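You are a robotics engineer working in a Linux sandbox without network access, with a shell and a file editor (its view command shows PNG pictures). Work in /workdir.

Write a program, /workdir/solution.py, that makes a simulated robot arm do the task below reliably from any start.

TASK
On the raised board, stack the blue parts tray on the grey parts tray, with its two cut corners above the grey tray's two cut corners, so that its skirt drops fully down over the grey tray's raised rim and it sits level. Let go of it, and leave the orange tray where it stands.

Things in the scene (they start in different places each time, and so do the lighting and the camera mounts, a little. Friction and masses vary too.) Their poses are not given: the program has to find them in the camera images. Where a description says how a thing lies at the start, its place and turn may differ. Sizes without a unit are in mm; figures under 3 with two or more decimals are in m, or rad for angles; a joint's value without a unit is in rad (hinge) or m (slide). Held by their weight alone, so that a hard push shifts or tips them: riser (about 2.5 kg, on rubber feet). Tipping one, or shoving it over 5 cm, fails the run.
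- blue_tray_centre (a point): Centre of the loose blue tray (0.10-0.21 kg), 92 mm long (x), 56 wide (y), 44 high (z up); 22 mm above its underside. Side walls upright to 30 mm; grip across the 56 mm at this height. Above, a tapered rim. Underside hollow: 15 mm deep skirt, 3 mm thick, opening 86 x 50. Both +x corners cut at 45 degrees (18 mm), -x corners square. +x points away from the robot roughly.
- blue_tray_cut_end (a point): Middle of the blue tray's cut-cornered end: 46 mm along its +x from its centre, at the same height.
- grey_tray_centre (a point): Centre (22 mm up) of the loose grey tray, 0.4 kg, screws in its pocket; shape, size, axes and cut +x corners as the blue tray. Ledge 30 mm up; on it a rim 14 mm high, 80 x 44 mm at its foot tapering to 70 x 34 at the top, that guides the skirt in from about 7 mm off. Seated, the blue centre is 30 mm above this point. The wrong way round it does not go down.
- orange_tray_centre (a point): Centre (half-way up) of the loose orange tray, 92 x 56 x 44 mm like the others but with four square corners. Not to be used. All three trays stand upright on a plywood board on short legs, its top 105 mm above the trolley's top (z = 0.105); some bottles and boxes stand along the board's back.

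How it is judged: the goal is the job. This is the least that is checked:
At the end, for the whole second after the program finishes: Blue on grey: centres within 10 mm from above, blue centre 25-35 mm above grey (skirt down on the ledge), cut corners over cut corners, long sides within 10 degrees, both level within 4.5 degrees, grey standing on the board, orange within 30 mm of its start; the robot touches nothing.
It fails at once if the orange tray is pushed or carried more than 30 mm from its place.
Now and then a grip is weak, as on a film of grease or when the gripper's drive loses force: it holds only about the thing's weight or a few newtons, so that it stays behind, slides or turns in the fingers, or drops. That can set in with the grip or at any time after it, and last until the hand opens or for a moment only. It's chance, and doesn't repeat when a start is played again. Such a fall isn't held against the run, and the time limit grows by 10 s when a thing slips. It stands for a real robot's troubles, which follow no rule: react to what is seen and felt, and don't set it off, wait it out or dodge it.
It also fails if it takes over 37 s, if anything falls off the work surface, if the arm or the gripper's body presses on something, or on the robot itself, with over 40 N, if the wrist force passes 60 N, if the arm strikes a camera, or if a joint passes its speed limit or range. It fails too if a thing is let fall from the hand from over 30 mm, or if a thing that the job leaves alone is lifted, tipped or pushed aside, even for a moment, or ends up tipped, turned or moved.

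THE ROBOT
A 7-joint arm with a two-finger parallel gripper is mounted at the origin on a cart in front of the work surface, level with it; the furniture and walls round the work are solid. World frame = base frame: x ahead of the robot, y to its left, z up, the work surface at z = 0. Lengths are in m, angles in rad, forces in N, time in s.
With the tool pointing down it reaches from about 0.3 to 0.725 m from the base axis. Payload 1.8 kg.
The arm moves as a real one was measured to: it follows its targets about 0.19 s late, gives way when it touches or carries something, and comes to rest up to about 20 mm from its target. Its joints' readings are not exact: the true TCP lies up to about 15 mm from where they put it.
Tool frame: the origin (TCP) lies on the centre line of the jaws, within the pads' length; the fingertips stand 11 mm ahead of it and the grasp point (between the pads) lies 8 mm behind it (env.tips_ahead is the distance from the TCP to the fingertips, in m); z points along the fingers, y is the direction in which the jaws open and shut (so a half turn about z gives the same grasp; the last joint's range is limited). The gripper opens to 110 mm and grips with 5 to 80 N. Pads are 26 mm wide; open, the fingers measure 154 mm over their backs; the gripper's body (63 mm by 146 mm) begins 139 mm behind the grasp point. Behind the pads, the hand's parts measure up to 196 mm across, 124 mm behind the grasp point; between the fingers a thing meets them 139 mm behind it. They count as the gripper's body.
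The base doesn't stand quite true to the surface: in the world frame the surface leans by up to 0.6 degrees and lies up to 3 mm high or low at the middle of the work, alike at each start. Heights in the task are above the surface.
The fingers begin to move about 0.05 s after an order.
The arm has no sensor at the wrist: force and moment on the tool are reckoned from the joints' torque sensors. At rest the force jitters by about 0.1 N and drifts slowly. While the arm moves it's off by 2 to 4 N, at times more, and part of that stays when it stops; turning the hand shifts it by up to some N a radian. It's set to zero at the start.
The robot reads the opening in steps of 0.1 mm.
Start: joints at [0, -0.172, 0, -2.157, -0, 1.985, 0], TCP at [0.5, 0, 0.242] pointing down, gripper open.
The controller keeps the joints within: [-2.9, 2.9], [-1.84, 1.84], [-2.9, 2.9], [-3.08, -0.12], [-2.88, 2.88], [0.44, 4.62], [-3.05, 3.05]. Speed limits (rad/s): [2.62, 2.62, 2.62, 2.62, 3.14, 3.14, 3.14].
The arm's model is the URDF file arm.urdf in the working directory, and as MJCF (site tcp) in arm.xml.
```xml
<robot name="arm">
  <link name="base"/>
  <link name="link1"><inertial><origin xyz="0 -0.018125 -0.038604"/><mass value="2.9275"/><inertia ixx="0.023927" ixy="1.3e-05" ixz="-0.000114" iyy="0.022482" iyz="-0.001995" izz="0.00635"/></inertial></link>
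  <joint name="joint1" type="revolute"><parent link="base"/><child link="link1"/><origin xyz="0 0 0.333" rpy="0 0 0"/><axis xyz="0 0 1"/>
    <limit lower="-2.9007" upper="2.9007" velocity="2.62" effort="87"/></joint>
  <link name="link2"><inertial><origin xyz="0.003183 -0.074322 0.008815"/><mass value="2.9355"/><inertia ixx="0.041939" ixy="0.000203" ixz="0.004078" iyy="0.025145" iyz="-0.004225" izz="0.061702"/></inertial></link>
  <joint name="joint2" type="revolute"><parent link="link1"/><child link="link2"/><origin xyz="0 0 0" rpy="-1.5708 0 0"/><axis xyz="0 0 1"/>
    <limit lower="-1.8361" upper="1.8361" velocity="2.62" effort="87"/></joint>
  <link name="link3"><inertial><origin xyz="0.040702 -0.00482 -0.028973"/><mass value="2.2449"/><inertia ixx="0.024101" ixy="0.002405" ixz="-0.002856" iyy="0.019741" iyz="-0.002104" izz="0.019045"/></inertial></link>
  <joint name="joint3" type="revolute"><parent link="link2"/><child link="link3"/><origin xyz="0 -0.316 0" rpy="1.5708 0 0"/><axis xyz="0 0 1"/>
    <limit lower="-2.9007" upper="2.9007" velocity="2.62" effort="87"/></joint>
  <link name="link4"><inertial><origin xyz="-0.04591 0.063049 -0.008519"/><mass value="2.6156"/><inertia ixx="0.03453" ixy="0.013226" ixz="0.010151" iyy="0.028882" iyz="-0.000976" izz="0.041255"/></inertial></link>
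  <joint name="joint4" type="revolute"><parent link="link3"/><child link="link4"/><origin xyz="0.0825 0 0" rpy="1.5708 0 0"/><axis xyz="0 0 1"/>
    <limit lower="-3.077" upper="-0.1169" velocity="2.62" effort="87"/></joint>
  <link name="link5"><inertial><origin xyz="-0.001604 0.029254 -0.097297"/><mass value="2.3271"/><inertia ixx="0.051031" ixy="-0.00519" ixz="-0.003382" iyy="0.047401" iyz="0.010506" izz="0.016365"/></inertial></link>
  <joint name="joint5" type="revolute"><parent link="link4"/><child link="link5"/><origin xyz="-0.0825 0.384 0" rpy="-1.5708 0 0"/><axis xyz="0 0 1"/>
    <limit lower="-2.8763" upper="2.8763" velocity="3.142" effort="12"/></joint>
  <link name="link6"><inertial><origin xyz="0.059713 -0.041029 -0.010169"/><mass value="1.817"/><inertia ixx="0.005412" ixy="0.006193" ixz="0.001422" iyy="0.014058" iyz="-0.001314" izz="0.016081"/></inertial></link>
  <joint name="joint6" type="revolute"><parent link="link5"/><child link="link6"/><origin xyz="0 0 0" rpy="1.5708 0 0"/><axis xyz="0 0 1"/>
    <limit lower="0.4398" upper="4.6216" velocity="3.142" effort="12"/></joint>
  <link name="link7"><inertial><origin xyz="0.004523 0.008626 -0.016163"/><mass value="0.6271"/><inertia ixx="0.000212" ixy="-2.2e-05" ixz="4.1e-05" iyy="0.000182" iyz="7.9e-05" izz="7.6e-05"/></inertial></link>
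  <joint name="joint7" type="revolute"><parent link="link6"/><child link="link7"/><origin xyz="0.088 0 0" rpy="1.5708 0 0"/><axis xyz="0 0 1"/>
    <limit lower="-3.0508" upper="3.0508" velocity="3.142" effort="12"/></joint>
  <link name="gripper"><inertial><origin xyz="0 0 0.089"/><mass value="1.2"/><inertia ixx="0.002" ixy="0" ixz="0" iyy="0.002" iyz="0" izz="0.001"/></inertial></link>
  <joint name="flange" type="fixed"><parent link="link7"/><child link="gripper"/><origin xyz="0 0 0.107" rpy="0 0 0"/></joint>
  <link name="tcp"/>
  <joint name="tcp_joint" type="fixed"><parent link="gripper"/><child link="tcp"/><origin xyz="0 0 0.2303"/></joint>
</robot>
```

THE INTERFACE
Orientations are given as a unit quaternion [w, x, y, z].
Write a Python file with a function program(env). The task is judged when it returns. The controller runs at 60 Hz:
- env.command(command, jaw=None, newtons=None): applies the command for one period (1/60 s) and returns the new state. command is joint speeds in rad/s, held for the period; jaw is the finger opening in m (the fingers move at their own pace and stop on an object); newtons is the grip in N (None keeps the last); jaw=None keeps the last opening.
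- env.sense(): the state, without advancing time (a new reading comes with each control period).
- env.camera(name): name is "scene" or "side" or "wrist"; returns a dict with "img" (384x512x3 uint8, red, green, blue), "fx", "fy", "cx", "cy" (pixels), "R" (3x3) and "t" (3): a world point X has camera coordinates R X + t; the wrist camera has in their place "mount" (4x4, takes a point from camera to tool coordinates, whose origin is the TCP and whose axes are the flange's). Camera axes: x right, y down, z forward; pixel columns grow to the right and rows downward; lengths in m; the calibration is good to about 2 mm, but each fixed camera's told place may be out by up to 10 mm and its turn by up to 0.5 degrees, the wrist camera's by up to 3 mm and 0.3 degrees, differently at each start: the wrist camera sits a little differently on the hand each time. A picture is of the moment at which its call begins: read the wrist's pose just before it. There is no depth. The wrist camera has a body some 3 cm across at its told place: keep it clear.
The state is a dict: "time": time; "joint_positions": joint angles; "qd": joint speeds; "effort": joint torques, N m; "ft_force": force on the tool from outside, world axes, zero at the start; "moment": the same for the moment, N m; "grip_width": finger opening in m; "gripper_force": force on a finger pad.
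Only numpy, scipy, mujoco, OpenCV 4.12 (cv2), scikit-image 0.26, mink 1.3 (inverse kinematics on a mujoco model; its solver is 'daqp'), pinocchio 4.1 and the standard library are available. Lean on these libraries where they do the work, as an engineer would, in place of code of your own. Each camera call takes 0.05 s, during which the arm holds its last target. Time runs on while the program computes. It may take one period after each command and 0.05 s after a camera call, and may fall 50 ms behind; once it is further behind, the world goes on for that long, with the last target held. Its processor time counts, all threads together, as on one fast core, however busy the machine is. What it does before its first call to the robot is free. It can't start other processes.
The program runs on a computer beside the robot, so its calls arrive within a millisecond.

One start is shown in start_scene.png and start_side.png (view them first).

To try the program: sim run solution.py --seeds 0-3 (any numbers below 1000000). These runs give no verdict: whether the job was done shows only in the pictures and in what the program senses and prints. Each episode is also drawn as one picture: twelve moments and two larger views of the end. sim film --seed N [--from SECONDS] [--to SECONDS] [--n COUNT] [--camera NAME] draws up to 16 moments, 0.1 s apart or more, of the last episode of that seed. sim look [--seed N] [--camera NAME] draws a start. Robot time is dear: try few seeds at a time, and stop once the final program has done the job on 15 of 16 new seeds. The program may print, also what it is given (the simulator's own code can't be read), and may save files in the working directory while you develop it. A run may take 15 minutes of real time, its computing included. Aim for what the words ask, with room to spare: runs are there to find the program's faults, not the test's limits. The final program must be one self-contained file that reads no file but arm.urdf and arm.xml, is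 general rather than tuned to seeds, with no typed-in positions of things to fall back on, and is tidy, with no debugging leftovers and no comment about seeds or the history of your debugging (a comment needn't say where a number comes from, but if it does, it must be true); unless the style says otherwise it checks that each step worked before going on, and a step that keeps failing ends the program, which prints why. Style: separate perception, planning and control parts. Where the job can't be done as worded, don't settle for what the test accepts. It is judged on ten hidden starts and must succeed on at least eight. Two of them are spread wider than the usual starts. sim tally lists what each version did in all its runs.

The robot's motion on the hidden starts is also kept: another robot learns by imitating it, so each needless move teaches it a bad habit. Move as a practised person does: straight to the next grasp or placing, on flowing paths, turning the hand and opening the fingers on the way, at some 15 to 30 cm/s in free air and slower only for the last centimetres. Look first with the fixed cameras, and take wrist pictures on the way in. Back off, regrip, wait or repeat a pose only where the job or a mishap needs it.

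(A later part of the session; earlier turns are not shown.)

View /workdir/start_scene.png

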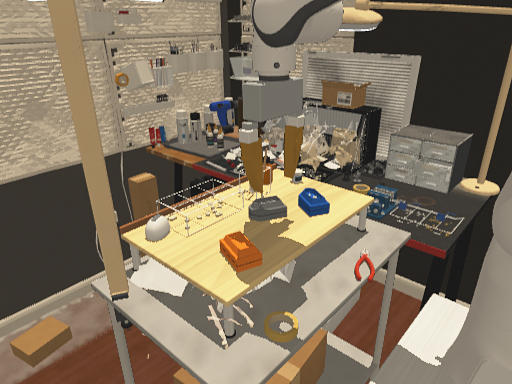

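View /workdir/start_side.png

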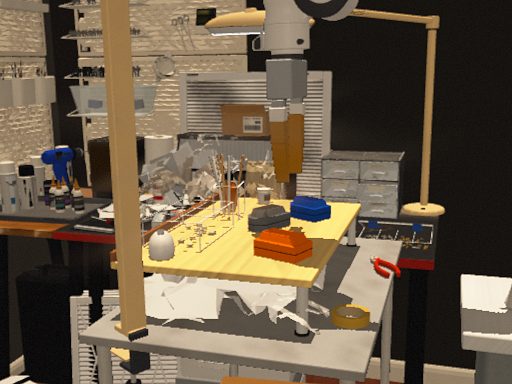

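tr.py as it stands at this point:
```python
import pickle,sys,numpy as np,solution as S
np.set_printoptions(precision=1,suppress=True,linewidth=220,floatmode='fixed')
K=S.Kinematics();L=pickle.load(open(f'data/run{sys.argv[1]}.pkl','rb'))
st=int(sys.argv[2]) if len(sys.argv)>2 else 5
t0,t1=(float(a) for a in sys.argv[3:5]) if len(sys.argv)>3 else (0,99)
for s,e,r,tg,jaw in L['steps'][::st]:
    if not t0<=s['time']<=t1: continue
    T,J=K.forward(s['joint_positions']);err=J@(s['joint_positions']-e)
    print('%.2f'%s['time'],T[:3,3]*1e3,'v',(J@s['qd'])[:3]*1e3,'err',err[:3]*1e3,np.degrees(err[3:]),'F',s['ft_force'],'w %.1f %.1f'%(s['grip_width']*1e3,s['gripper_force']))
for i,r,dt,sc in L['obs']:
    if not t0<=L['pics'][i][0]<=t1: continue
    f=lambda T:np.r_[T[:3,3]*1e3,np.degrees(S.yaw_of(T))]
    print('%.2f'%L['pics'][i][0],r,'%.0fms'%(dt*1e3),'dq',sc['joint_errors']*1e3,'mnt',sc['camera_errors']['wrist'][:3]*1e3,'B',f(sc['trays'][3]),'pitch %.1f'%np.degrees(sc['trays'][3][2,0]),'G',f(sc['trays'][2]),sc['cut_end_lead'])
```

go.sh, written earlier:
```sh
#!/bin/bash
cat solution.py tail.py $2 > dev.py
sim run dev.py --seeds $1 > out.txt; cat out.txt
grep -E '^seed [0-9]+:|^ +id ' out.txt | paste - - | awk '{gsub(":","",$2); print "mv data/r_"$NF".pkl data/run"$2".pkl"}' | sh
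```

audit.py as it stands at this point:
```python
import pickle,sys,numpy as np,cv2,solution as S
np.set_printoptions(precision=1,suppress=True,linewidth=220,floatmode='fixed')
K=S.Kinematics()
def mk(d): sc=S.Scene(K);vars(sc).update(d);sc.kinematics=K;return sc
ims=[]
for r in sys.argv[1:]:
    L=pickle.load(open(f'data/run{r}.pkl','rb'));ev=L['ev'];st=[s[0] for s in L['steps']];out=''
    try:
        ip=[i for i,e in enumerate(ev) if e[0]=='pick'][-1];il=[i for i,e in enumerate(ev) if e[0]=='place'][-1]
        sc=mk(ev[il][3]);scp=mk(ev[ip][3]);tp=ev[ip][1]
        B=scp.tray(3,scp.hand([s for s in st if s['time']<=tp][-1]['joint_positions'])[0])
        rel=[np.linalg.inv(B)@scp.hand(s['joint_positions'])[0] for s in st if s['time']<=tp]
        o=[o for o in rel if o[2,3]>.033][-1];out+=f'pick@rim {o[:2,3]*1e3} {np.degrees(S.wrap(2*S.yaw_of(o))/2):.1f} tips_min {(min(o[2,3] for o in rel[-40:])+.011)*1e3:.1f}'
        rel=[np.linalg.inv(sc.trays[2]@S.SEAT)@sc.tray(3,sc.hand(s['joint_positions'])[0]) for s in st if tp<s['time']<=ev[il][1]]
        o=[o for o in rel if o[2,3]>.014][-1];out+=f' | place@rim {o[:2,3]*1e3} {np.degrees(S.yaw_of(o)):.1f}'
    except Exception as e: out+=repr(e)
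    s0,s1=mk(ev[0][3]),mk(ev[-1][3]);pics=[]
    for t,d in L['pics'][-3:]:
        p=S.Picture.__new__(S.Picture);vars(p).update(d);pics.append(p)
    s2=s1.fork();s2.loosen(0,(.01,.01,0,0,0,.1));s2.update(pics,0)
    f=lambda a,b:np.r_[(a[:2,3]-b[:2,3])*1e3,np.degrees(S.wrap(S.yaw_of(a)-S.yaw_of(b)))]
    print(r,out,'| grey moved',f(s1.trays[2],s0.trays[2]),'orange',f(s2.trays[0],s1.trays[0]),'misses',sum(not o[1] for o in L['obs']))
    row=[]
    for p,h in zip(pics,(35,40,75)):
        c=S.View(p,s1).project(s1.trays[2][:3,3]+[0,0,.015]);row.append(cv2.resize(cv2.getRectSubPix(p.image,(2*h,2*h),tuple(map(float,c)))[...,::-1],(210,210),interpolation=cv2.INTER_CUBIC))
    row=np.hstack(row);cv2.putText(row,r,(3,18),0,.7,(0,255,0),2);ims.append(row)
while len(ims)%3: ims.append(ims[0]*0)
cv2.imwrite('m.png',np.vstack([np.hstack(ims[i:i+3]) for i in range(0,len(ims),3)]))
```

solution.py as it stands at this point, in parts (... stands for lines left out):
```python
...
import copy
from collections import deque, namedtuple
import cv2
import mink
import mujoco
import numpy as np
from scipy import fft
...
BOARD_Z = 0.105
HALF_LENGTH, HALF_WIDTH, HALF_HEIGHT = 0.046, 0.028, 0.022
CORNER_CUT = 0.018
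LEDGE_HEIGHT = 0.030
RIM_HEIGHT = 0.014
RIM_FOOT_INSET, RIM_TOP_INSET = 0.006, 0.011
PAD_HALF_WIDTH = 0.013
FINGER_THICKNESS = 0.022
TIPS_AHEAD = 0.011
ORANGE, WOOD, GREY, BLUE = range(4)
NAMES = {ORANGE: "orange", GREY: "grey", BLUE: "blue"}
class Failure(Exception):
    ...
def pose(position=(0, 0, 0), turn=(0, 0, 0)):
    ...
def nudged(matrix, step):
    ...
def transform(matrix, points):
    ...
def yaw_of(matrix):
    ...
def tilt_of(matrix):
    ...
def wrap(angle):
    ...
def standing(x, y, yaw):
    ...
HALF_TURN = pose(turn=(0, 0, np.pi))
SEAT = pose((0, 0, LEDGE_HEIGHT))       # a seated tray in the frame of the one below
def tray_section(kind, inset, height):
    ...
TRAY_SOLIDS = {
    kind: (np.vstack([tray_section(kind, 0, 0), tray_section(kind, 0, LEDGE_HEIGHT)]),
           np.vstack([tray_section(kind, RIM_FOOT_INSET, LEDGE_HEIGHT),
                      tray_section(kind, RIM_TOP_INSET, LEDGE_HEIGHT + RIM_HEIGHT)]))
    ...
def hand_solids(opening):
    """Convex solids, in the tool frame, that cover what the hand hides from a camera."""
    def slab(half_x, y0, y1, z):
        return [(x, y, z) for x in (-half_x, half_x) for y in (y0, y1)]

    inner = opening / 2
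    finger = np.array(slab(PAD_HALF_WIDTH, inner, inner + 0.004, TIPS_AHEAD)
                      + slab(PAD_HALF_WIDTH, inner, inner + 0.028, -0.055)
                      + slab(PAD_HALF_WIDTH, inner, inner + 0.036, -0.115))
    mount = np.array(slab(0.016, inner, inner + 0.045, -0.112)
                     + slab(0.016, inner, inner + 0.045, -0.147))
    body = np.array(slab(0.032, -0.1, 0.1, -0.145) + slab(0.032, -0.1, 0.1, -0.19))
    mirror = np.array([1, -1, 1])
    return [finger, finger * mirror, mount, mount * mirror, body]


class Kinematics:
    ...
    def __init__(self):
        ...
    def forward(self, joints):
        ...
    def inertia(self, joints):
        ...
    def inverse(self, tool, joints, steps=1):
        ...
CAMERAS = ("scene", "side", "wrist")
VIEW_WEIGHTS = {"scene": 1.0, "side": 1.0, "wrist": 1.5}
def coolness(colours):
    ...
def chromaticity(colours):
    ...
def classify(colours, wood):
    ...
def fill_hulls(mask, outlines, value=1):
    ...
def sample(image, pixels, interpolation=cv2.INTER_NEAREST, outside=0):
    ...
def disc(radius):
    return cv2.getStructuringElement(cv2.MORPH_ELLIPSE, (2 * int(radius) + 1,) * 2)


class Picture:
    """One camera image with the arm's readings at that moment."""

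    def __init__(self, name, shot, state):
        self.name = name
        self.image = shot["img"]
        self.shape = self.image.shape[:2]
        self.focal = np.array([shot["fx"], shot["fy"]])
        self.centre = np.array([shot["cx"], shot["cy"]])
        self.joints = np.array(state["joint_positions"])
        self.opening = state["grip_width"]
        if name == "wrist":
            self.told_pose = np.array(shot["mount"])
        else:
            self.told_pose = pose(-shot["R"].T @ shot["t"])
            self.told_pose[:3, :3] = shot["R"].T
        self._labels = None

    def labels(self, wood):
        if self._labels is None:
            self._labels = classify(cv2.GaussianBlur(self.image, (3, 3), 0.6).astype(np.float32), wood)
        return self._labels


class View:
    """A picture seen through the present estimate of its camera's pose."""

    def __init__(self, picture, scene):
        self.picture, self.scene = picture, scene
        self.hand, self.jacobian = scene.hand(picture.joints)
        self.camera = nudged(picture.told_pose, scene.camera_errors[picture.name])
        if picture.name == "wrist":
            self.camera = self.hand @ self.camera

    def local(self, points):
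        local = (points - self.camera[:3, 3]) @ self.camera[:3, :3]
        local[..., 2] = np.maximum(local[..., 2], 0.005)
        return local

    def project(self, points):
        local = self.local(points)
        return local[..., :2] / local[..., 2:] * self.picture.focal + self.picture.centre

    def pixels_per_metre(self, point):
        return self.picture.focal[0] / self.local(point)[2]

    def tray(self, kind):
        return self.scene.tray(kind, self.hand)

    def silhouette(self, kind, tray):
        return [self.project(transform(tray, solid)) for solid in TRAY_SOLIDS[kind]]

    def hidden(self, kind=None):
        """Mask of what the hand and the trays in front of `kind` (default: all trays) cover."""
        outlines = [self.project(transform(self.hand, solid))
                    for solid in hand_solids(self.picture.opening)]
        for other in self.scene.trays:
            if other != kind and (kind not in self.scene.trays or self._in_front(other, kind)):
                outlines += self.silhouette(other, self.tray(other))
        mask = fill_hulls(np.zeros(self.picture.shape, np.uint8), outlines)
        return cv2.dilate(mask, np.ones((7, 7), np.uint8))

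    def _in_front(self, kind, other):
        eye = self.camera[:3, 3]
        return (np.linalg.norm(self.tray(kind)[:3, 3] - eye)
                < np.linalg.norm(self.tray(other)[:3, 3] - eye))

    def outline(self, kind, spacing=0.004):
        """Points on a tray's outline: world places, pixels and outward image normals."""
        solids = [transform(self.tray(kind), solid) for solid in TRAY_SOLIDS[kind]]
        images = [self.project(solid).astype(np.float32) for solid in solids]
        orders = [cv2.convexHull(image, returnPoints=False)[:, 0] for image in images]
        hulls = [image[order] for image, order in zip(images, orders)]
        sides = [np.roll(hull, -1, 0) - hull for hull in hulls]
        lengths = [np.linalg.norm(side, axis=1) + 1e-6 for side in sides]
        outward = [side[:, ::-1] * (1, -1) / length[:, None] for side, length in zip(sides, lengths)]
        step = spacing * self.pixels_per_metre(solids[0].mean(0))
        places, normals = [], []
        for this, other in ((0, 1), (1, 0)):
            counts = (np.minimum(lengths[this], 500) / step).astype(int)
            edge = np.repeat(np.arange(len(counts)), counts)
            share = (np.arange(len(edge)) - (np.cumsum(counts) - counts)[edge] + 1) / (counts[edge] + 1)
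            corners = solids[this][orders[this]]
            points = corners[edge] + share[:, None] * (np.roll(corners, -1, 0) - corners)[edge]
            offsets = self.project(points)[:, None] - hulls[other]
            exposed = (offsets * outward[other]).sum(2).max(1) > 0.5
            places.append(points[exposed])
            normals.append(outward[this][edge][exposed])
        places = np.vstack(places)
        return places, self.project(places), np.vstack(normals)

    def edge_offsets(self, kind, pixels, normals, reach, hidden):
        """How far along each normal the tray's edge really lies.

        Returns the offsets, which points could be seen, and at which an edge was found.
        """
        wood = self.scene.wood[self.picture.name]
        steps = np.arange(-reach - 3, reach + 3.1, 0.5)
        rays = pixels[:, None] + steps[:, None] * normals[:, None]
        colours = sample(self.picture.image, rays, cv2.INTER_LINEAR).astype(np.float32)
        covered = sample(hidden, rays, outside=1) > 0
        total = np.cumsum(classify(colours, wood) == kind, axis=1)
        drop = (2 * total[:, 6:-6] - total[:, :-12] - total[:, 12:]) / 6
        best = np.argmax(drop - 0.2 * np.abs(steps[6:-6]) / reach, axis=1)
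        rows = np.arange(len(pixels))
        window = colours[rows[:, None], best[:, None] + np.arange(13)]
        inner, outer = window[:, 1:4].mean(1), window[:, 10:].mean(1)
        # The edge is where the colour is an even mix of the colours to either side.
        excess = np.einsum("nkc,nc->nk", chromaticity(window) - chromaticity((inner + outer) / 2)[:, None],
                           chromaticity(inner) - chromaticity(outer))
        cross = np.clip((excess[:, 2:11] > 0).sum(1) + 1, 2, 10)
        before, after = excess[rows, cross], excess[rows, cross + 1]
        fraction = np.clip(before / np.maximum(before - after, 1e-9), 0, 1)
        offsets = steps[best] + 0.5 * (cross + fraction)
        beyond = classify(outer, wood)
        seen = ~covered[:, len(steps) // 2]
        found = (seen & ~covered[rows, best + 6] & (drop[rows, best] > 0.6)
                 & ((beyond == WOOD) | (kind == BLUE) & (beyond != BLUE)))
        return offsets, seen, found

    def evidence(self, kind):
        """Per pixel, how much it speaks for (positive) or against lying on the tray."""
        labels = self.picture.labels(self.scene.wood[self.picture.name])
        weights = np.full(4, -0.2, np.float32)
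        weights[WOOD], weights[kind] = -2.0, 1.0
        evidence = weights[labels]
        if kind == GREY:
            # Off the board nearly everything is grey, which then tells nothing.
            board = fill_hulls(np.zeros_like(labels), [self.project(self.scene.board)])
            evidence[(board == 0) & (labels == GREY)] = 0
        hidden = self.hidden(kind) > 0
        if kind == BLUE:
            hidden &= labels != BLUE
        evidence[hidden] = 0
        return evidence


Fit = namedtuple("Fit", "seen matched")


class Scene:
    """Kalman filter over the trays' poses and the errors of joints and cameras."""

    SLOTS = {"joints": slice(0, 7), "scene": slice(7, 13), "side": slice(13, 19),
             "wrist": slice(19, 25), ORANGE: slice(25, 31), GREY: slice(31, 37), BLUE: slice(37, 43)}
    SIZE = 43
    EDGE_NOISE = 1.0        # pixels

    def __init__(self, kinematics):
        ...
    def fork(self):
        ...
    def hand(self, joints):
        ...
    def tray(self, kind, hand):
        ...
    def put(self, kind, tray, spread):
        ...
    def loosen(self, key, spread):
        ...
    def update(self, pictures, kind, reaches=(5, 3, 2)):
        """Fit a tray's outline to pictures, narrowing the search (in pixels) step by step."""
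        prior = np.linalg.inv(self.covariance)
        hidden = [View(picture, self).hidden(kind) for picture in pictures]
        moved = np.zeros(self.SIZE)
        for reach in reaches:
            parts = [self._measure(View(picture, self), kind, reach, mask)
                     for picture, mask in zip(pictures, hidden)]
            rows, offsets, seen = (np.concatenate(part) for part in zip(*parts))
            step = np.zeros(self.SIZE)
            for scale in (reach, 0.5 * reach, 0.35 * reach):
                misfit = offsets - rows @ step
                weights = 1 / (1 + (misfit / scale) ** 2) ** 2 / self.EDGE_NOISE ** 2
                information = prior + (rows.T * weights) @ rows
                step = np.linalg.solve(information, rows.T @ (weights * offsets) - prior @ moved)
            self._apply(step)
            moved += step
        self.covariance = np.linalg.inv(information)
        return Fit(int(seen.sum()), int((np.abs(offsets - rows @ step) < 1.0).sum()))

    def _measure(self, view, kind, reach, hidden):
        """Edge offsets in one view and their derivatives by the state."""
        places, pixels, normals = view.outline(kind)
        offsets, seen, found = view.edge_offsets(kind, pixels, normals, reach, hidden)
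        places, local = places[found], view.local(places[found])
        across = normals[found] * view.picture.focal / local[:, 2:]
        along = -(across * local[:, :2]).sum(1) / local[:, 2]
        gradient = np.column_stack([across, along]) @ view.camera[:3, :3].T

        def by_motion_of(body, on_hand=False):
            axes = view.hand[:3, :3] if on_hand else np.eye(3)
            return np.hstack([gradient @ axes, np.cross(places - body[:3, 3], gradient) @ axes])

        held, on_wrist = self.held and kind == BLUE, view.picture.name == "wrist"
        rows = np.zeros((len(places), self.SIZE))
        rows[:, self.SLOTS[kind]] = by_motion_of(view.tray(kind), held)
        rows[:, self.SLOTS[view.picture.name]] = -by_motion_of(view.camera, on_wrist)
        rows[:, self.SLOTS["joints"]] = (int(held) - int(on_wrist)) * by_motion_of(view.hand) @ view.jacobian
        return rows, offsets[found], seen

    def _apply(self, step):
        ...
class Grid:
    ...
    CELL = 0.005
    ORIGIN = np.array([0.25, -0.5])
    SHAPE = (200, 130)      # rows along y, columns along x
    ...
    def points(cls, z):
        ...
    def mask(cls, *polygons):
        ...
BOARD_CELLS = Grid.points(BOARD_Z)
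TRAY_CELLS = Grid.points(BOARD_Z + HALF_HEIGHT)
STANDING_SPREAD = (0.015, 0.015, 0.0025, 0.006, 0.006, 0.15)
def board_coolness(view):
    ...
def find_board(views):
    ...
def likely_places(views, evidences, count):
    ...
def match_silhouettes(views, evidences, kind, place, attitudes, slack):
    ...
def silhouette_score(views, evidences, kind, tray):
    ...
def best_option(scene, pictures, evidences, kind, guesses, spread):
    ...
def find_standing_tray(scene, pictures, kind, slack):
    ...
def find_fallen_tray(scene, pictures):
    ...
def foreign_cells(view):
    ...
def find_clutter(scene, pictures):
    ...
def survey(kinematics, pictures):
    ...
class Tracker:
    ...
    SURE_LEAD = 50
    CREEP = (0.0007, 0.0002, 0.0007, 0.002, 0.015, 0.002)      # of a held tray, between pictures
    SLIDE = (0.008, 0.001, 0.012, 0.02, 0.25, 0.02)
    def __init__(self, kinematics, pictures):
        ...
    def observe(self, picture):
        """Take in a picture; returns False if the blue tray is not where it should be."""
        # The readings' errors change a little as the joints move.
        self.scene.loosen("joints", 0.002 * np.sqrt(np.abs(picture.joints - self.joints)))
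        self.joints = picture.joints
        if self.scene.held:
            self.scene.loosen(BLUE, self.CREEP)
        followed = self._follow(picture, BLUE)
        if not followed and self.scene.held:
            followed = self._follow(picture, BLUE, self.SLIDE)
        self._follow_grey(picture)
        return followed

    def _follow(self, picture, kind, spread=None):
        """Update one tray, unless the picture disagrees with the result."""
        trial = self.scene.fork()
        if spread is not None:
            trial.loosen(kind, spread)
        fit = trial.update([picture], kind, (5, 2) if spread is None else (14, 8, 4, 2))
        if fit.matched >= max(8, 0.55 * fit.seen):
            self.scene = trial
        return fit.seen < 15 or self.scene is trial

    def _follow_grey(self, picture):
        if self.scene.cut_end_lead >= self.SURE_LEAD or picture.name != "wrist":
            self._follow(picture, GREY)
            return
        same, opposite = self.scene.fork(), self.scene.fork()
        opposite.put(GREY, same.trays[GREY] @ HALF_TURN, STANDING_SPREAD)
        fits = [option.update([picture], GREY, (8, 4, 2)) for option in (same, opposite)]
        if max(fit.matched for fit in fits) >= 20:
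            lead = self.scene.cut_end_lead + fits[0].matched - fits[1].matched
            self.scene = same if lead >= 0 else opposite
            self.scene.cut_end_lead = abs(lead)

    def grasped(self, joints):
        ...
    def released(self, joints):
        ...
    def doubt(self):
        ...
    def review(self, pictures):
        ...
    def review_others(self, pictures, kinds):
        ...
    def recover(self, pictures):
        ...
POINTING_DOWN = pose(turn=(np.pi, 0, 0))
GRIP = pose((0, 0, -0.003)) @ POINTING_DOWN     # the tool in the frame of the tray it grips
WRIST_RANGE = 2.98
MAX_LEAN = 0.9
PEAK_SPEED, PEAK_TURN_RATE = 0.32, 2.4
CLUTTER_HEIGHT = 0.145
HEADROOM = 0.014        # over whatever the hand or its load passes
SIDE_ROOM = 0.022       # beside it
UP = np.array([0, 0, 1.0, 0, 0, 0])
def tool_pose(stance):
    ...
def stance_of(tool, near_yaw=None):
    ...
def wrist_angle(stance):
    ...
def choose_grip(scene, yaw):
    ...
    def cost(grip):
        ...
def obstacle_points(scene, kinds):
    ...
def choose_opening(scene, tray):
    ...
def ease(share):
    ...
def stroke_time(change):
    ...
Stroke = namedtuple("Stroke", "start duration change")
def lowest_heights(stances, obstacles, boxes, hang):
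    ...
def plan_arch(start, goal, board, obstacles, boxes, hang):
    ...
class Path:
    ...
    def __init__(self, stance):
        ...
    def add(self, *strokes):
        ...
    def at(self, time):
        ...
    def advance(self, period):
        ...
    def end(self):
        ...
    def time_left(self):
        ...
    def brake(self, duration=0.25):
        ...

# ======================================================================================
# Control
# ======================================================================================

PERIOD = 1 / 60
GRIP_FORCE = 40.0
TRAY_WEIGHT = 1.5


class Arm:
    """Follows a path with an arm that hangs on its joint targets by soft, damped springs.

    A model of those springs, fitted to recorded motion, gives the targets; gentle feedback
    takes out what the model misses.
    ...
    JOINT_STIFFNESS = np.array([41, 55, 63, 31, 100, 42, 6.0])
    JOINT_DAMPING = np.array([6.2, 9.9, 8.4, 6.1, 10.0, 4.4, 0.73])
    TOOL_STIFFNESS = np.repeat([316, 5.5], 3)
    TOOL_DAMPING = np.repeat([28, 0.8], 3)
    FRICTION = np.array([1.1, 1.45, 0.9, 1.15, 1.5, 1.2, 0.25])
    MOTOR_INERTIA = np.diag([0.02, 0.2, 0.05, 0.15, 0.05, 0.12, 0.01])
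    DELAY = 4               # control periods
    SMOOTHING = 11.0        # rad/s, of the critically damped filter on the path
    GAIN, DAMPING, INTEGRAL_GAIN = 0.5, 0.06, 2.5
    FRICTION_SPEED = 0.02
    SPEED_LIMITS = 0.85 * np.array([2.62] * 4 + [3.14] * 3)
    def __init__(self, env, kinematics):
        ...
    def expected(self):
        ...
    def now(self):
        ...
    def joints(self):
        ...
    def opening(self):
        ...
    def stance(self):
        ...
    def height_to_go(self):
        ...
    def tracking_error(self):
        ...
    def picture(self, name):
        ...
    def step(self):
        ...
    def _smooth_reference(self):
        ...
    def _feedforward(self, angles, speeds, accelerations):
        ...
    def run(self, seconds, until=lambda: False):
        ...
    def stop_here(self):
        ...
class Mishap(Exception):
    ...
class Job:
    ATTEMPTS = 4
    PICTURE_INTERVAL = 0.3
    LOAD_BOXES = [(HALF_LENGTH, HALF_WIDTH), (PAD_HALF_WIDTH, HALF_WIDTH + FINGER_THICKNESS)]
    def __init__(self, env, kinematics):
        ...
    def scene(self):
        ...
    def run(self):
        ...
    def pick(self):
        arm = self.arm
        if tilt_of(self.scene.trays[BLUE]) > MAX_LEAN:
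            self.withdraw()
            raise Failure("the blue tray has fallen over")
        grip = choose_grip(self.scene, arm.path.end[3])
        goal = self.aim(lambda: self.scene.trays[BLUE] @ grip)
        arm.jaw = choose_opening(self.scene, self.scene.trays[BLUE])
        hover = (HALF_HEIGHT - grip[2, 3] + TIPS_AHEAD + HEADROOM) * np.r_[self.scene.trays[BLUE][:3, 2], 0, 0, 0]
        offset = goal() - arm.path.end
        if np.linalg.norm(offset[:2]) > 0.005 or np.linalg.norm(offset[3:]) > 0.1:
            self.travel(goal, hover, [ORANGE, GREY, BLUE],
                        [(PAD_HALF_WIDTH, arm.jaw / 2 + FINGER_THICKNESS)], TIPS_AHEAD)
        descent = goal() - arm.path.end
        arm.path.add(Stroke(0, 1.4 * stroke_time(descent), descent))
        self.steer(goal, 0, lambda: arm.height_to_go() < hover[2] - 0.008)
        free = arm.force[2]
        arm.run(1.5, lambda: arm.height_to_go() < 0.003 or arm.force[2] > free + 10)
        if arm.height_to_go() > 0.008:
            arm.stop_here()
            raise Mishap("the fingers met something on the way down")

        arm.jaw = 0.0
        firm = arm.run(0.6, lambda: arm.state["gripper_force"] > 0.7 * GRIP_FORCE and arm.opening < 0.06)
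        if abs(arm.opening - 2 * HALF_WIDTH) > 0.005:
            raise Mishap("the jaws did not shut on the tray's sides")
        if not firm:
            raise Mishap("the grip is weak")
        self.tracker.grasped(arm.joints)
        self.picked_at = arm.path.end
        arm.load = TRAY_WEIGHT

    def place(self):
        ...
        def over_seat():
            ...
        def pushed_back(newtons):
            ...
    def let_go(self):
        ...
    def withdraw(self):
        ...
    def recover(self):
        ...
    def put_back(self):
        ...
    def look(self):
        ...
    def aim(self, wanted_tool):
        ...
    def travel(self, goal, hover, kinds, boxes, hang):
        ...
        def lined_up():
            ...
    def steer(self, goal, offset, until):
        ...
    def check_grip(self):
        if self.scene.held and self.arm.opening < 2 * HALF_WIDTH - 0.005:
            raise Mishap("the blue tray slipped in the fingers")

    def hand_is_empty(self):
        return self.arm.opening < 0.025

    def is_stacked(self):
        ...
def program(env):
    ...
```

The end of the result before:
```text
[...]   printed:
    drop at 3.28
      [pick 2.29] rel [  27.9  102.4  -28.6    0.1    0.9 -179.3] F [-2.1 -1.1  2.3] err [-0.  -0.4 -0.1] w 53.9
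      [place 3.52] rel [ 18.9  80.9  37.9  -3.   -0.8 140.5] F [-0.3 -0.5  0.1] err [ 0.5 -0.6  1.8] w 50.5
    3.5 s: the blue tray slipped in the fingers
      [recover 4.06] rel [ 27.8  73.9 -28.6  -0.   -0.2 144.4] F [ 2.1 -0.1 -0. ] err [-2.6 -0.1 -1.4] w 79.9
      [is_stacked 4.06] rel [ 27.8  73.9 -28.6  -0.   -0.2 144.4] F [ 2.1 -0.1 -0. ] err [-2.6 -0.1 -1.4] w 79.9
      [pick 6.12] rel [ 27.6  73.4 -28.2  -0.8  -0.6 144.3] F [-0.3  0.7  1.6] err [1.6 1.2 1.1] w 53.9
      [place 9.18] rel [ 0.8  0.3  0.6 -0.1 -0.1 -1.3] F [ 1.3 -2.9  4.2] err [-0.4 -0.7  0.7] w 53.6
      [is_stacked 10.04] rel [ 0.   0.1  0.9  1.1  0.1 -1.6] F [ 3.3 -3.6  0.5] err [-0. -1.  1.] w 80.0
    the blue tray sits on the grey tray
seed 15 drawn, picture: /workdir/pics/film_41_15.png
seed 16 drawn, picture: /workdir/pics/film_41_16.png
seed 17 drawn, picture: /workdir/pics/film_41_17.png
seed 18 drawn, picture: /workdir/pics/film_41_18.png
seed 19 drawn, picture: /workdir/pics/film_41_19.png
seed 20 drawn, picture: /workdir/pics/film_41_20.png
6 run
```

```bash
cd /workdir; cat > vw.py <<'E'
import pickle,sys,numpy as np,cv2,solution as S,viz
K=S.Kinematics();ims=[]
def mk(d): sc=S.Scene(K);vars(sc).update(d);sc.kinematics=K;return sc
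for r in sys.argv[1:]:
    L=pickle.load(open(f'data/run{r}.pkl','rb'))
    for i,ok,dt,d in L['obs']:
        if not ok:
            p=S.Picture.__new__(S.Picture);vars(p).update(L['pics'][i][1]);sc=mk(d)
            print(r,L['pics'][i][0],sc.held,sc.fork().update([p],3,(5,2)))
            im=viz.draw(S,sc,p,1.3);cv2.putText(im,f"{r} {L['pics'][i][0]:.2f}",(5,20),0,.7,(0,0,255),2);ims.append(im)
while len(ims)%3: ims.append(ims[0]*0)
cv2.imwrite('m.png',np.vstack([np.hstack(ims[i:i+3]) for i in range(0,len(ims),3)]))
E
python vw.py 15 16 17 18 19 20
```

View /workdir/m.png

View /workdir/pics/film_41_17.png

```text
15 0.9333 False Fit(seen=61, matched=33)
15 1.2333 False Fit(seen=50, matched=27)
19 5.05 False Fit(seen=19, matched=8)
```

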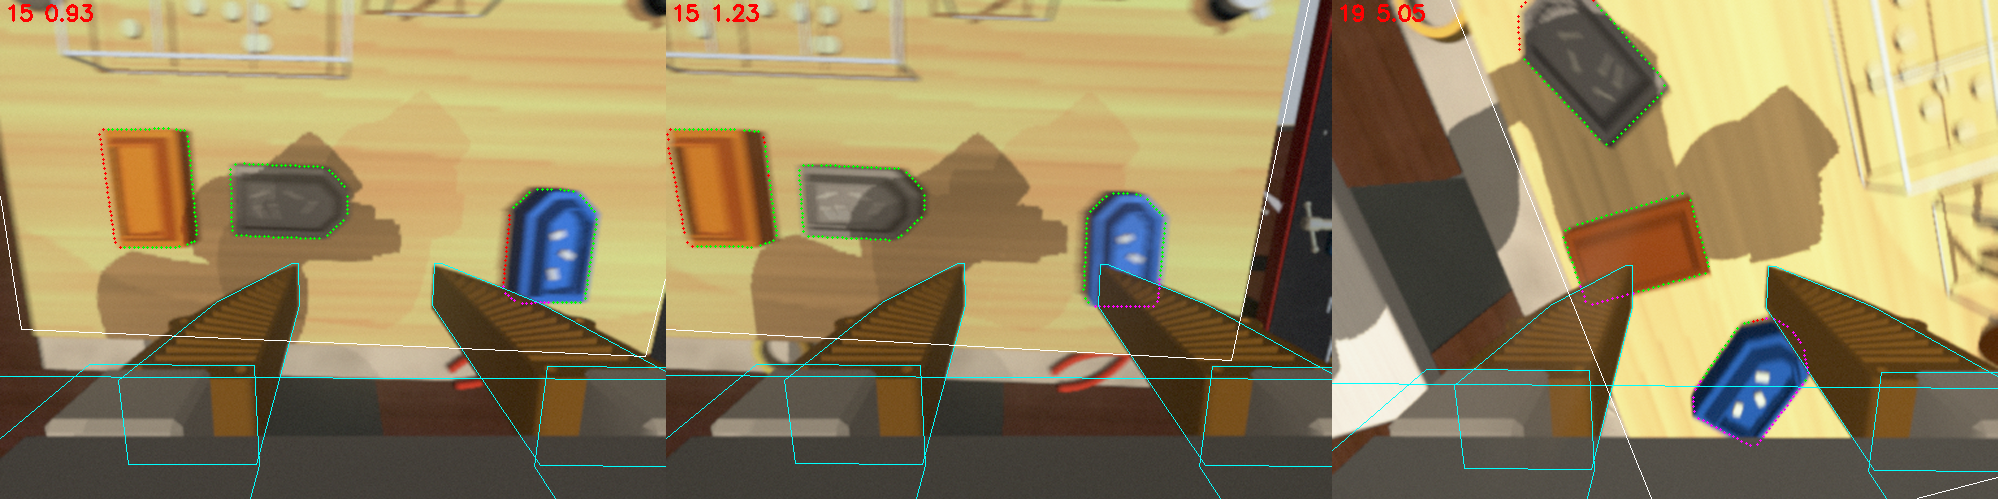

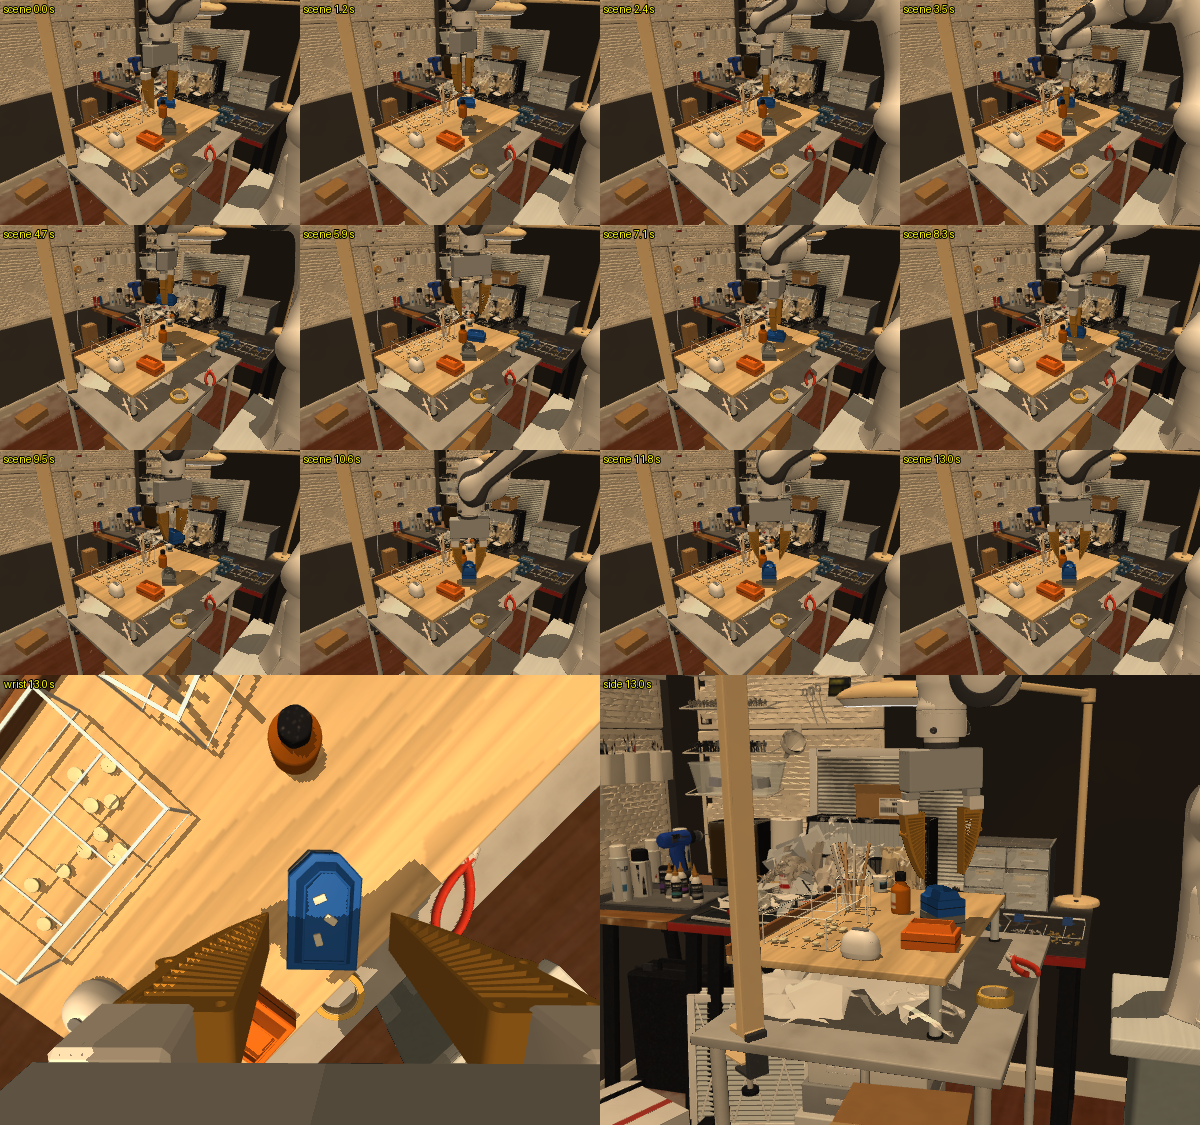

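```bash
cd /workdir; cat > blur.py <<'E'
import pickle,sys,numpy as np,cv2,solution as S
K=S.Kinematics();D=[]
def mk(d): sc=S.Scene(K);vars(sc).update(d);sc.kinematics=K;return sc
for r in range(3,15):
    L=pickle.load(open(f'data/run{r}.pkl','rb'));ts=np.array([s[0]['time'] for s in L['steps']])
    s0=mk(L['ev'][0][3]);tp=[e for e in L['ev'] if e[0]=='pick'][0][1]
    for i,ok,dt,d in L['obs']:
        t,pd=L['pics'][i]
        if t>tp: break
        p=S.Picture.__new__(S.Picture);vars(p).update(pd);qd=L['steps'][np.argmin(abs(ts-t+.05))][0]['qd']
        for k in (2,3):
            v=S.View(p,s0);pl,px,n=v.outline(k);o,seen,f=v.edge_offsets(k,px,n,7,v.hidden(k))
            j=p.joints;p.joints=j+qd*.01;v2=S.View(p,s0);p.joints=j
            vn=((v2.project(pl)-px)*n).sum(1)*100
            D+=list(zip(vn[f],o[f]))
D=np.array(D)
e=[-400,-250,-180,-120,-70,-30,-10,10,30,70,120,180,250,400]
for a,b in zip(e,e[1:]):
    w=(D[:,0]>a)&(D[:,0]<=b);print(a,b,w.sum(),np.round(np.percentile(D[w,1],[16,50,84]),2) if w.any() else '')
E
python blur.py
```

```text
-400 -250 48 [-1.08 -0.7  -0.13]
-250 -180 200 [-0.43  0.55  1.03]
-180 -120 164 [-0.57  0.04  0.61]
-120 -70 96 [-0.86 -0.17  0.4 ]
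-70 -30 321 [-0.97  0.04  1.24]
-30 -10 162 [-0.58 -0.01  0.46]
-10 10 513 [-0.33 -0.08  0.18]
10 30 171 [-0.43 -0.09  0.4 ]
30 70 309 [-0.75 -0.13  1.  ]
70 120 268 [-1.14 -0.16  1.11]
120 180 202 [-1.38 -0.24  0.17]
180 250 122 [-1.55 -0.72 -0.22]
250 400 74 [-2.35 -0.09  0.24]
```

```bash
cd /workdir; python - <<'E'
s=open('solution.py').read()
def rep(a,b):
    global s
    assert a in s,a
    s=s.replace(a,b)
rep('''        self.opening = state["grip_width"]
''','''        self.joint_speeds = np.array(state["qd"])
        self.opening = state["grip_width"]
''')
rep("    EDGE_NOISE = 1.0        # pixels\n","    BLUR_TIME = 0.01        # s; an edge is good to a pixel plus the way it moves in this time\n")
rep('''            rows, offsets, seen = (np.concatenate(part) for part in zip(*parts))
''','''            rows, offsets, noise, seen = (np.concatenate(part) for part in zip(*parts))
''')
rep('''                misfit = offsets - rows @ step
                weights = 1 / (1 + (misfit / scale) ** 2) ** 2 / self.EDGE_NOISE ** 2
''','''                misfit = (offsets - rows @ step) / noise
                weights = 1 / (noise * (1 + (misfit / scale) ** 2)) ** 2
''')
rep("(np.abs(offsets - rows @ step) < 1.0)","(np.abs(offsets - rows @ step) < noise)")
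rep('''"""Edge offsets in one view and their derivatives by the state."""''','''"""Edge offsets in one view, with their derivatives by the state and their noise."""''')
rep('''        return rows, offsets[found], seen
''','''        blur = self.BLUR_TIME * rows[:, self.SLOTS["joints"]] @ view.picture.joint_speeds
        return rows, offsets[found], np.hypot(1.0, blur), seen
''')
rep("slab(0.032, -0.1, 0.1, -0.145)","slab(0.032, -0.1, 0.1, -0.157)")
rep("inner + 0.045, -0.147)","inner + 0.045, -0.157)")
a=s.index('        if self.scene.held:\n            self.scene.loosen(BLUE, self.CREEP)');b=s.index('    def _follow_grey')
s=s[:a]+'''        if self.scene.held:
            self.scene.loosen(BLUE, self.CREEP)
        trial, fit = self._try(picture, BLUE, (6, 3))
        if self.scene.held and fit.matched < 0.85 * fit.seen:
            slid, slid_fit = self._try(picture, BLUE, (16, 10, 5, 2), self.SLIDE)
            if slid_fit.matched > fit.matched + 4:
                trial, fit = slid, slid_fit
        self._accept(trial, fit)
        self._follow_grey(picture)
        return fit.seen < 25 or fit.matched > (0.5 if self.scene.held else 0.2) * fit.seen

    def _try(self, picture, kind, reaches, spread=(0,) * 6):
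        trial = self.scene.fork()
        trial.loosen(kind, spread)
        return trial, trial.update([picture], kind, reaches)

    def _accept(self, trial, fit):
        """Keep an update, unless the picture disagrees with its result."""
        if fit.matched >= max(8, 0.5 * fit.seen):
            self.scene = trial

'''+s[b:]
rep("            self._follow(picture, GREY)\n","            self._accept(*self._try(picture, GREY, (6, 3)))\n")
rep("if self.scene.cut_end_lead >= self.SURE_LEAD or picture.name != \"wrist\":","if self.scene.cut_end_lead >= self.SURE_LEAD:")
rep("Take in a picture;","Take in a wrist picture;")
rep("        arm.jaw = 0.0\n","        arm.jaw = SHUT\n")
rep("TRAY_WEIGHT = 1.5\n","SHUT = 0.046        # narrower than a tray, but too wide to catch a falling one by its rim\nTRAY_WEIGHT = 1.5\n")
rep("return self.arm.opening < 0.025","return self.arm.opening < SHUT + 0.002")
rep('"the blue tray slipped in the fingers"','"the blue tray slipped out of the fingers"')
open('solution.py','w').write(s)
E
sed -i 's/jaw==0.0/jaw==SHUT/g' drop.py; sed 's/s.at+.14 and jaw==SHUT: jaw=.060/s.at+.05 and jaw==SHUT: jaw=.062/' drop.py > slide.py;  sed -i 's/s.at+.14/s.at+.2/' drop.py
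./go.sh 21-23 slide.py | grep -v -E '__init__| id |drawn'; python tr.py 21 100 | tail -n 16
```

```text
seed 21: ran (10.29 s, 0.33 s of it while the program computed)
  peaks (forces smoothed over 0.04 s; joint_speed as a share of its limit): {'wrist_N': 7.61, 'joint_speed': 0.69}
  printed:
    drop at 2.84
      [pick 1.83] rel [ 297.1 -114.2  -31.4   -0.1   -0.  -129.1] F [ 1.4 -0.1  1.5] err [ 0.5 -0.6 -0.1] w 53.9
      [place 2.37] rel [ 294.6 -114.8   -7.6    2.     0.3 -129.2] F [ 0.9  0.5 -1.5] err [ 3.  -0.5  1.7] w 50.1
    2.4 s: the blue tray slipped out of the fingers
      [recover 2.88] rel [ 295.5 -114.4  -32.1   -0.4    0.5 -128.9] F [ 1.4  0.4 -0.5] err [ 0.2  0.3 -1.3] w 80.0
      [is_stacked 2.88] rel [ 295.5 -114.4  -32.1   -0.4    0.5 -128.9] F [ 1.4  0.4 -0.5] err [ 0.2  0.3 -1.3] w 80.0
      [pick 4.66] rel [ 295.3 -114.1  -32.1    0.7    0.6 -129. ] F [0.4 0.8 1.8] err [-0.2  0.4 -0.1] w 53.7
      [place 7.96] rel [ 0.   0.4  3.7 -0.1  0.   1. ] F [-1.3  1.5  4.1] err [-0.3 -0.2 -0.5] w 53.7
      [is_stacked 8.84] rel [-1.8  0.5  0.6  0.6  0.5  1.5] F [ 0.1 -0.   0.1] err [ 0.  -0.7  0.3] w 80.0
    the blue tray sits on the grey tray
seed 22: ran (6.95 s, 0.12 s of it while the program computed)
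  peaks (forces smoothed over 0.04 s; joint_speed as a share of its limit): {'wrist_N': 4.75, 'joint_speed': 0.66}
  printed:
    drop at 2.78
      [pick 1.60] rel [ -16.2 -104.5  -29.8   -0.2    0.1  160.6] F [-1.   0.3  1.4] err [ 0.2  1.5 -0.8] w 53.9
      [place 4.75] rel [-0.2  0.7  1.4  0.3 -0.2 -0.4] F [-1.1  1.4  4.7] err [ 0.4 -0.6  1.4] w 52.9
      [is_stacked 5.50] rel [-2.6  1.9  0.1 -0.5 -0.4 -0.2] F [0.7 1.4 0.4] err [0.7 0.5 0.9] w 80.0
    the blue tray sits on the grey tray
seed 23: ran (8.82 s, 0.33 s of it while the program computed)
  peaks (forces smoothed over 0.04 s; joint_speed as a share of its limit): {'wrist_N': 10.49, 'joint_speed': 0.53}
  printed:
    drop at 2.86
      [pick 1.93] rel [ 49.8  92.1 -30.3   0.1   0.  -23.5] F [-0.8 -0.7  0.7] err [ 0.7 -0.6 -0.3] w 54.3
      [place 2.45] rel [ 51.3  93.6 -10.    0.5   0.6 -23.2] F [ 0.  -0.9 -1.4] err [ 2.9 -0.3  1.7] w 49.8
    2.5 s: the blue tray slipped out of the fingers
      [recover 2.93] rel [ 50.8  93.1 -30.3  -0.3   0.2 -23.3] F [-0.2 -0.2 -0.8] err [ 0.2  1.1 -0.7] w 80.0
      [is_stacked 2.93] rel [ 50.8  93.1 -30.3  -0.3   0.2 -23.3] F [-0.2 -0.2 -0.8] err [ 0.2  1.1 -0.7] w 80.0
      [pick 4.62] rel [ 50.5  93.3 -30.2  -0.3   0.2 -23. ] F [0.5 0.8 1.2] err [-0.3  0.1 -0.2] w 53.6
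      [place 6.50] rel [-1.1  1.4  0.4 -0.1  0.3  0.1] F [-1.9  0.5  8.5] err [-1.2  1.5 -1.5] w 53.6
      [is_stacked 7.37] rel [-1.2  1.3  0.3  0.4 -0.1 -0.2] F [-0.2  0.5  0.2] err [-0.   0.1  1. ] w 80.0
    the blue tray sits on the grey tray
3 run
1.27 True 35ms dq [  2.1   1.6   0.3  -0.4  -0.8  -7.1 -15.3] mnt [-0.3  1.1  0.2] B [537.2  66.6 126.6  -1.4] pitch 0.0 G [ 629.2 -238.9  127.9  127.8] 22
1.98 True 35ms dq [  1.9   1.1   0.1  -0.4  -1.3  -7.0 -15.7] mnt [-0.5 -0.6  0.5] B [-0.5  0.1 -2.5  0.0] pitch 0.5 G [ 629.3 -237.4  127.8  127.8] 22
2.28 True 56ms dq [  1.9   1.1   0.1  -0.4  -1.2  -7.0 -15.7] mnt [-0.5 -0.7  0.5] B [-1.9  0.1  5.6  0.1] pitch 2.0 G [ 629.3 -237.4  127.8  127.8] 22
3.34 True 47ms dq [  1.4   0.9   0.8   0.2  -0.2  -5.9 -16.8] mnt [-0.4 -0.5  0.5] B [538.3  65.8 125.9  -0.9] pitch -0.0 G [ 630.1 -237.6  127.9  128.0] 22
3.74 True 32ms dq [  1.2   0.7   1.1  -0.0   0.1  -6.4 -16.7] mnt [-0.3 -0.5  0.5] B [538.3  66.1 125.9  -1.0] pitch -0.4 G [ 630.1 -237.2  127.9  128.0] 22
4.04 True 38ms dq [  1.2   1.1   1.5   0.8   1.8  -7.4 -16.5] mnt [ 0.0 -0.5  0.8] B [538.4  67.2 126.2  -1.1] pitch -0.8 G [ 629.8 -235.5  128.1  127.9] 22
4.81 True 42ms dq [  1.2   0.6   1.5   1.0   1.9  -7.5 -16.5] mnt [-0.1 -0.5  1.2] B [ 0.4  0.0 -2.7  0.0] pitch 0.4 G [ 629.9 -235.5  128.0  127.9] 22
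5.11 True 28ms dq [  1.2   0.7   1.5   1.0   2.0  -7.5 -16.5] mnt [-0.1 -0.5  1.2] B [ 0.4 -0.0 -2.7  0.1] pitch 0.5 G [ 630.0 -235.5  128.0  127.9] 22
5.41 True 42ms dq [  1.2   0.7   1.5   1.0   2.0  -7.5 -16.5] mnt [-0.1 -0.5  1.2] B [ 0.5  0.0 -2.6  0.1] pitch 0.6 G [ 629.9 -235.5  128.0  127.9] 22
5.71 True 44ms dq [  1.5   0.7   1.7   0.8   2.2  -7.4 -17.0] mnt [ 0.0 -0.6  1.1] B [ 0.7  0.0 -2.6  0.0] pitch 0.6 G [ 630.0 -235.5  127.9  127.8] 35
6.01 True 36ms dq [  1.9   0.5   1.9   0.8   2.6  -7.5 -16.9] mnt [ 0.0 -0.6  1.1] B [ 0.6  0.1 -2.7  0.0] pitch 0.2 G [ 629.8 -235.4  127.8  127.8] 39
6.31 True 33ms dq [  2.0   0.5   1.9   0.7   2.6  -7.5 -16.9] mnt [ 0.0 -0.6  1.1] B [ 0.7  0.0 -2.9 -0.0] pitch -0.1 G [ 629.8 -235.4  127.8  127.8] 39
6.61 True 36ms dq [  1.9   0.5   1.9   0.7   2.6  -7.5 -16.9] mnt [ 0.0 -0.6  1.1] B [ 0.7  0.0 -3.1 -0.0] pitch -0.5 G [ 629.8 -235.4  127.8  127.8] 39
6.91 True 35ms dq [  1.9   0.5   1.9   0.7   2.6  -7.5 -16.9] mnt [ 0.0 -0.6  1.1] B [ 0.8  0.0 -3.7  0.0] pitch -0.8 G [ 629.8 -235.4  127.8  127.8] 39
7.22 True 34ms dq [  1.9   0.5   1.9   0.8   2.6  -7.5 -16.9] mnt [ 0.0 -0.6  1.1] B [ 1.0 -0.1 -3.7 -0.0] pitch -0.9 G [ 629.8 -235.4  127.8  127.8] 39
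7.53 True 35ms dq [  1.9   0.5   1.9   0.8   2.6  -7.5 -16.9] mnt [ 0.0 -0.6  1.1] B [ 1.2 -0.1 -3.7  0.0] pitch -0.5 G [ 629.8 -235.4  127.8  127.8] 39
```

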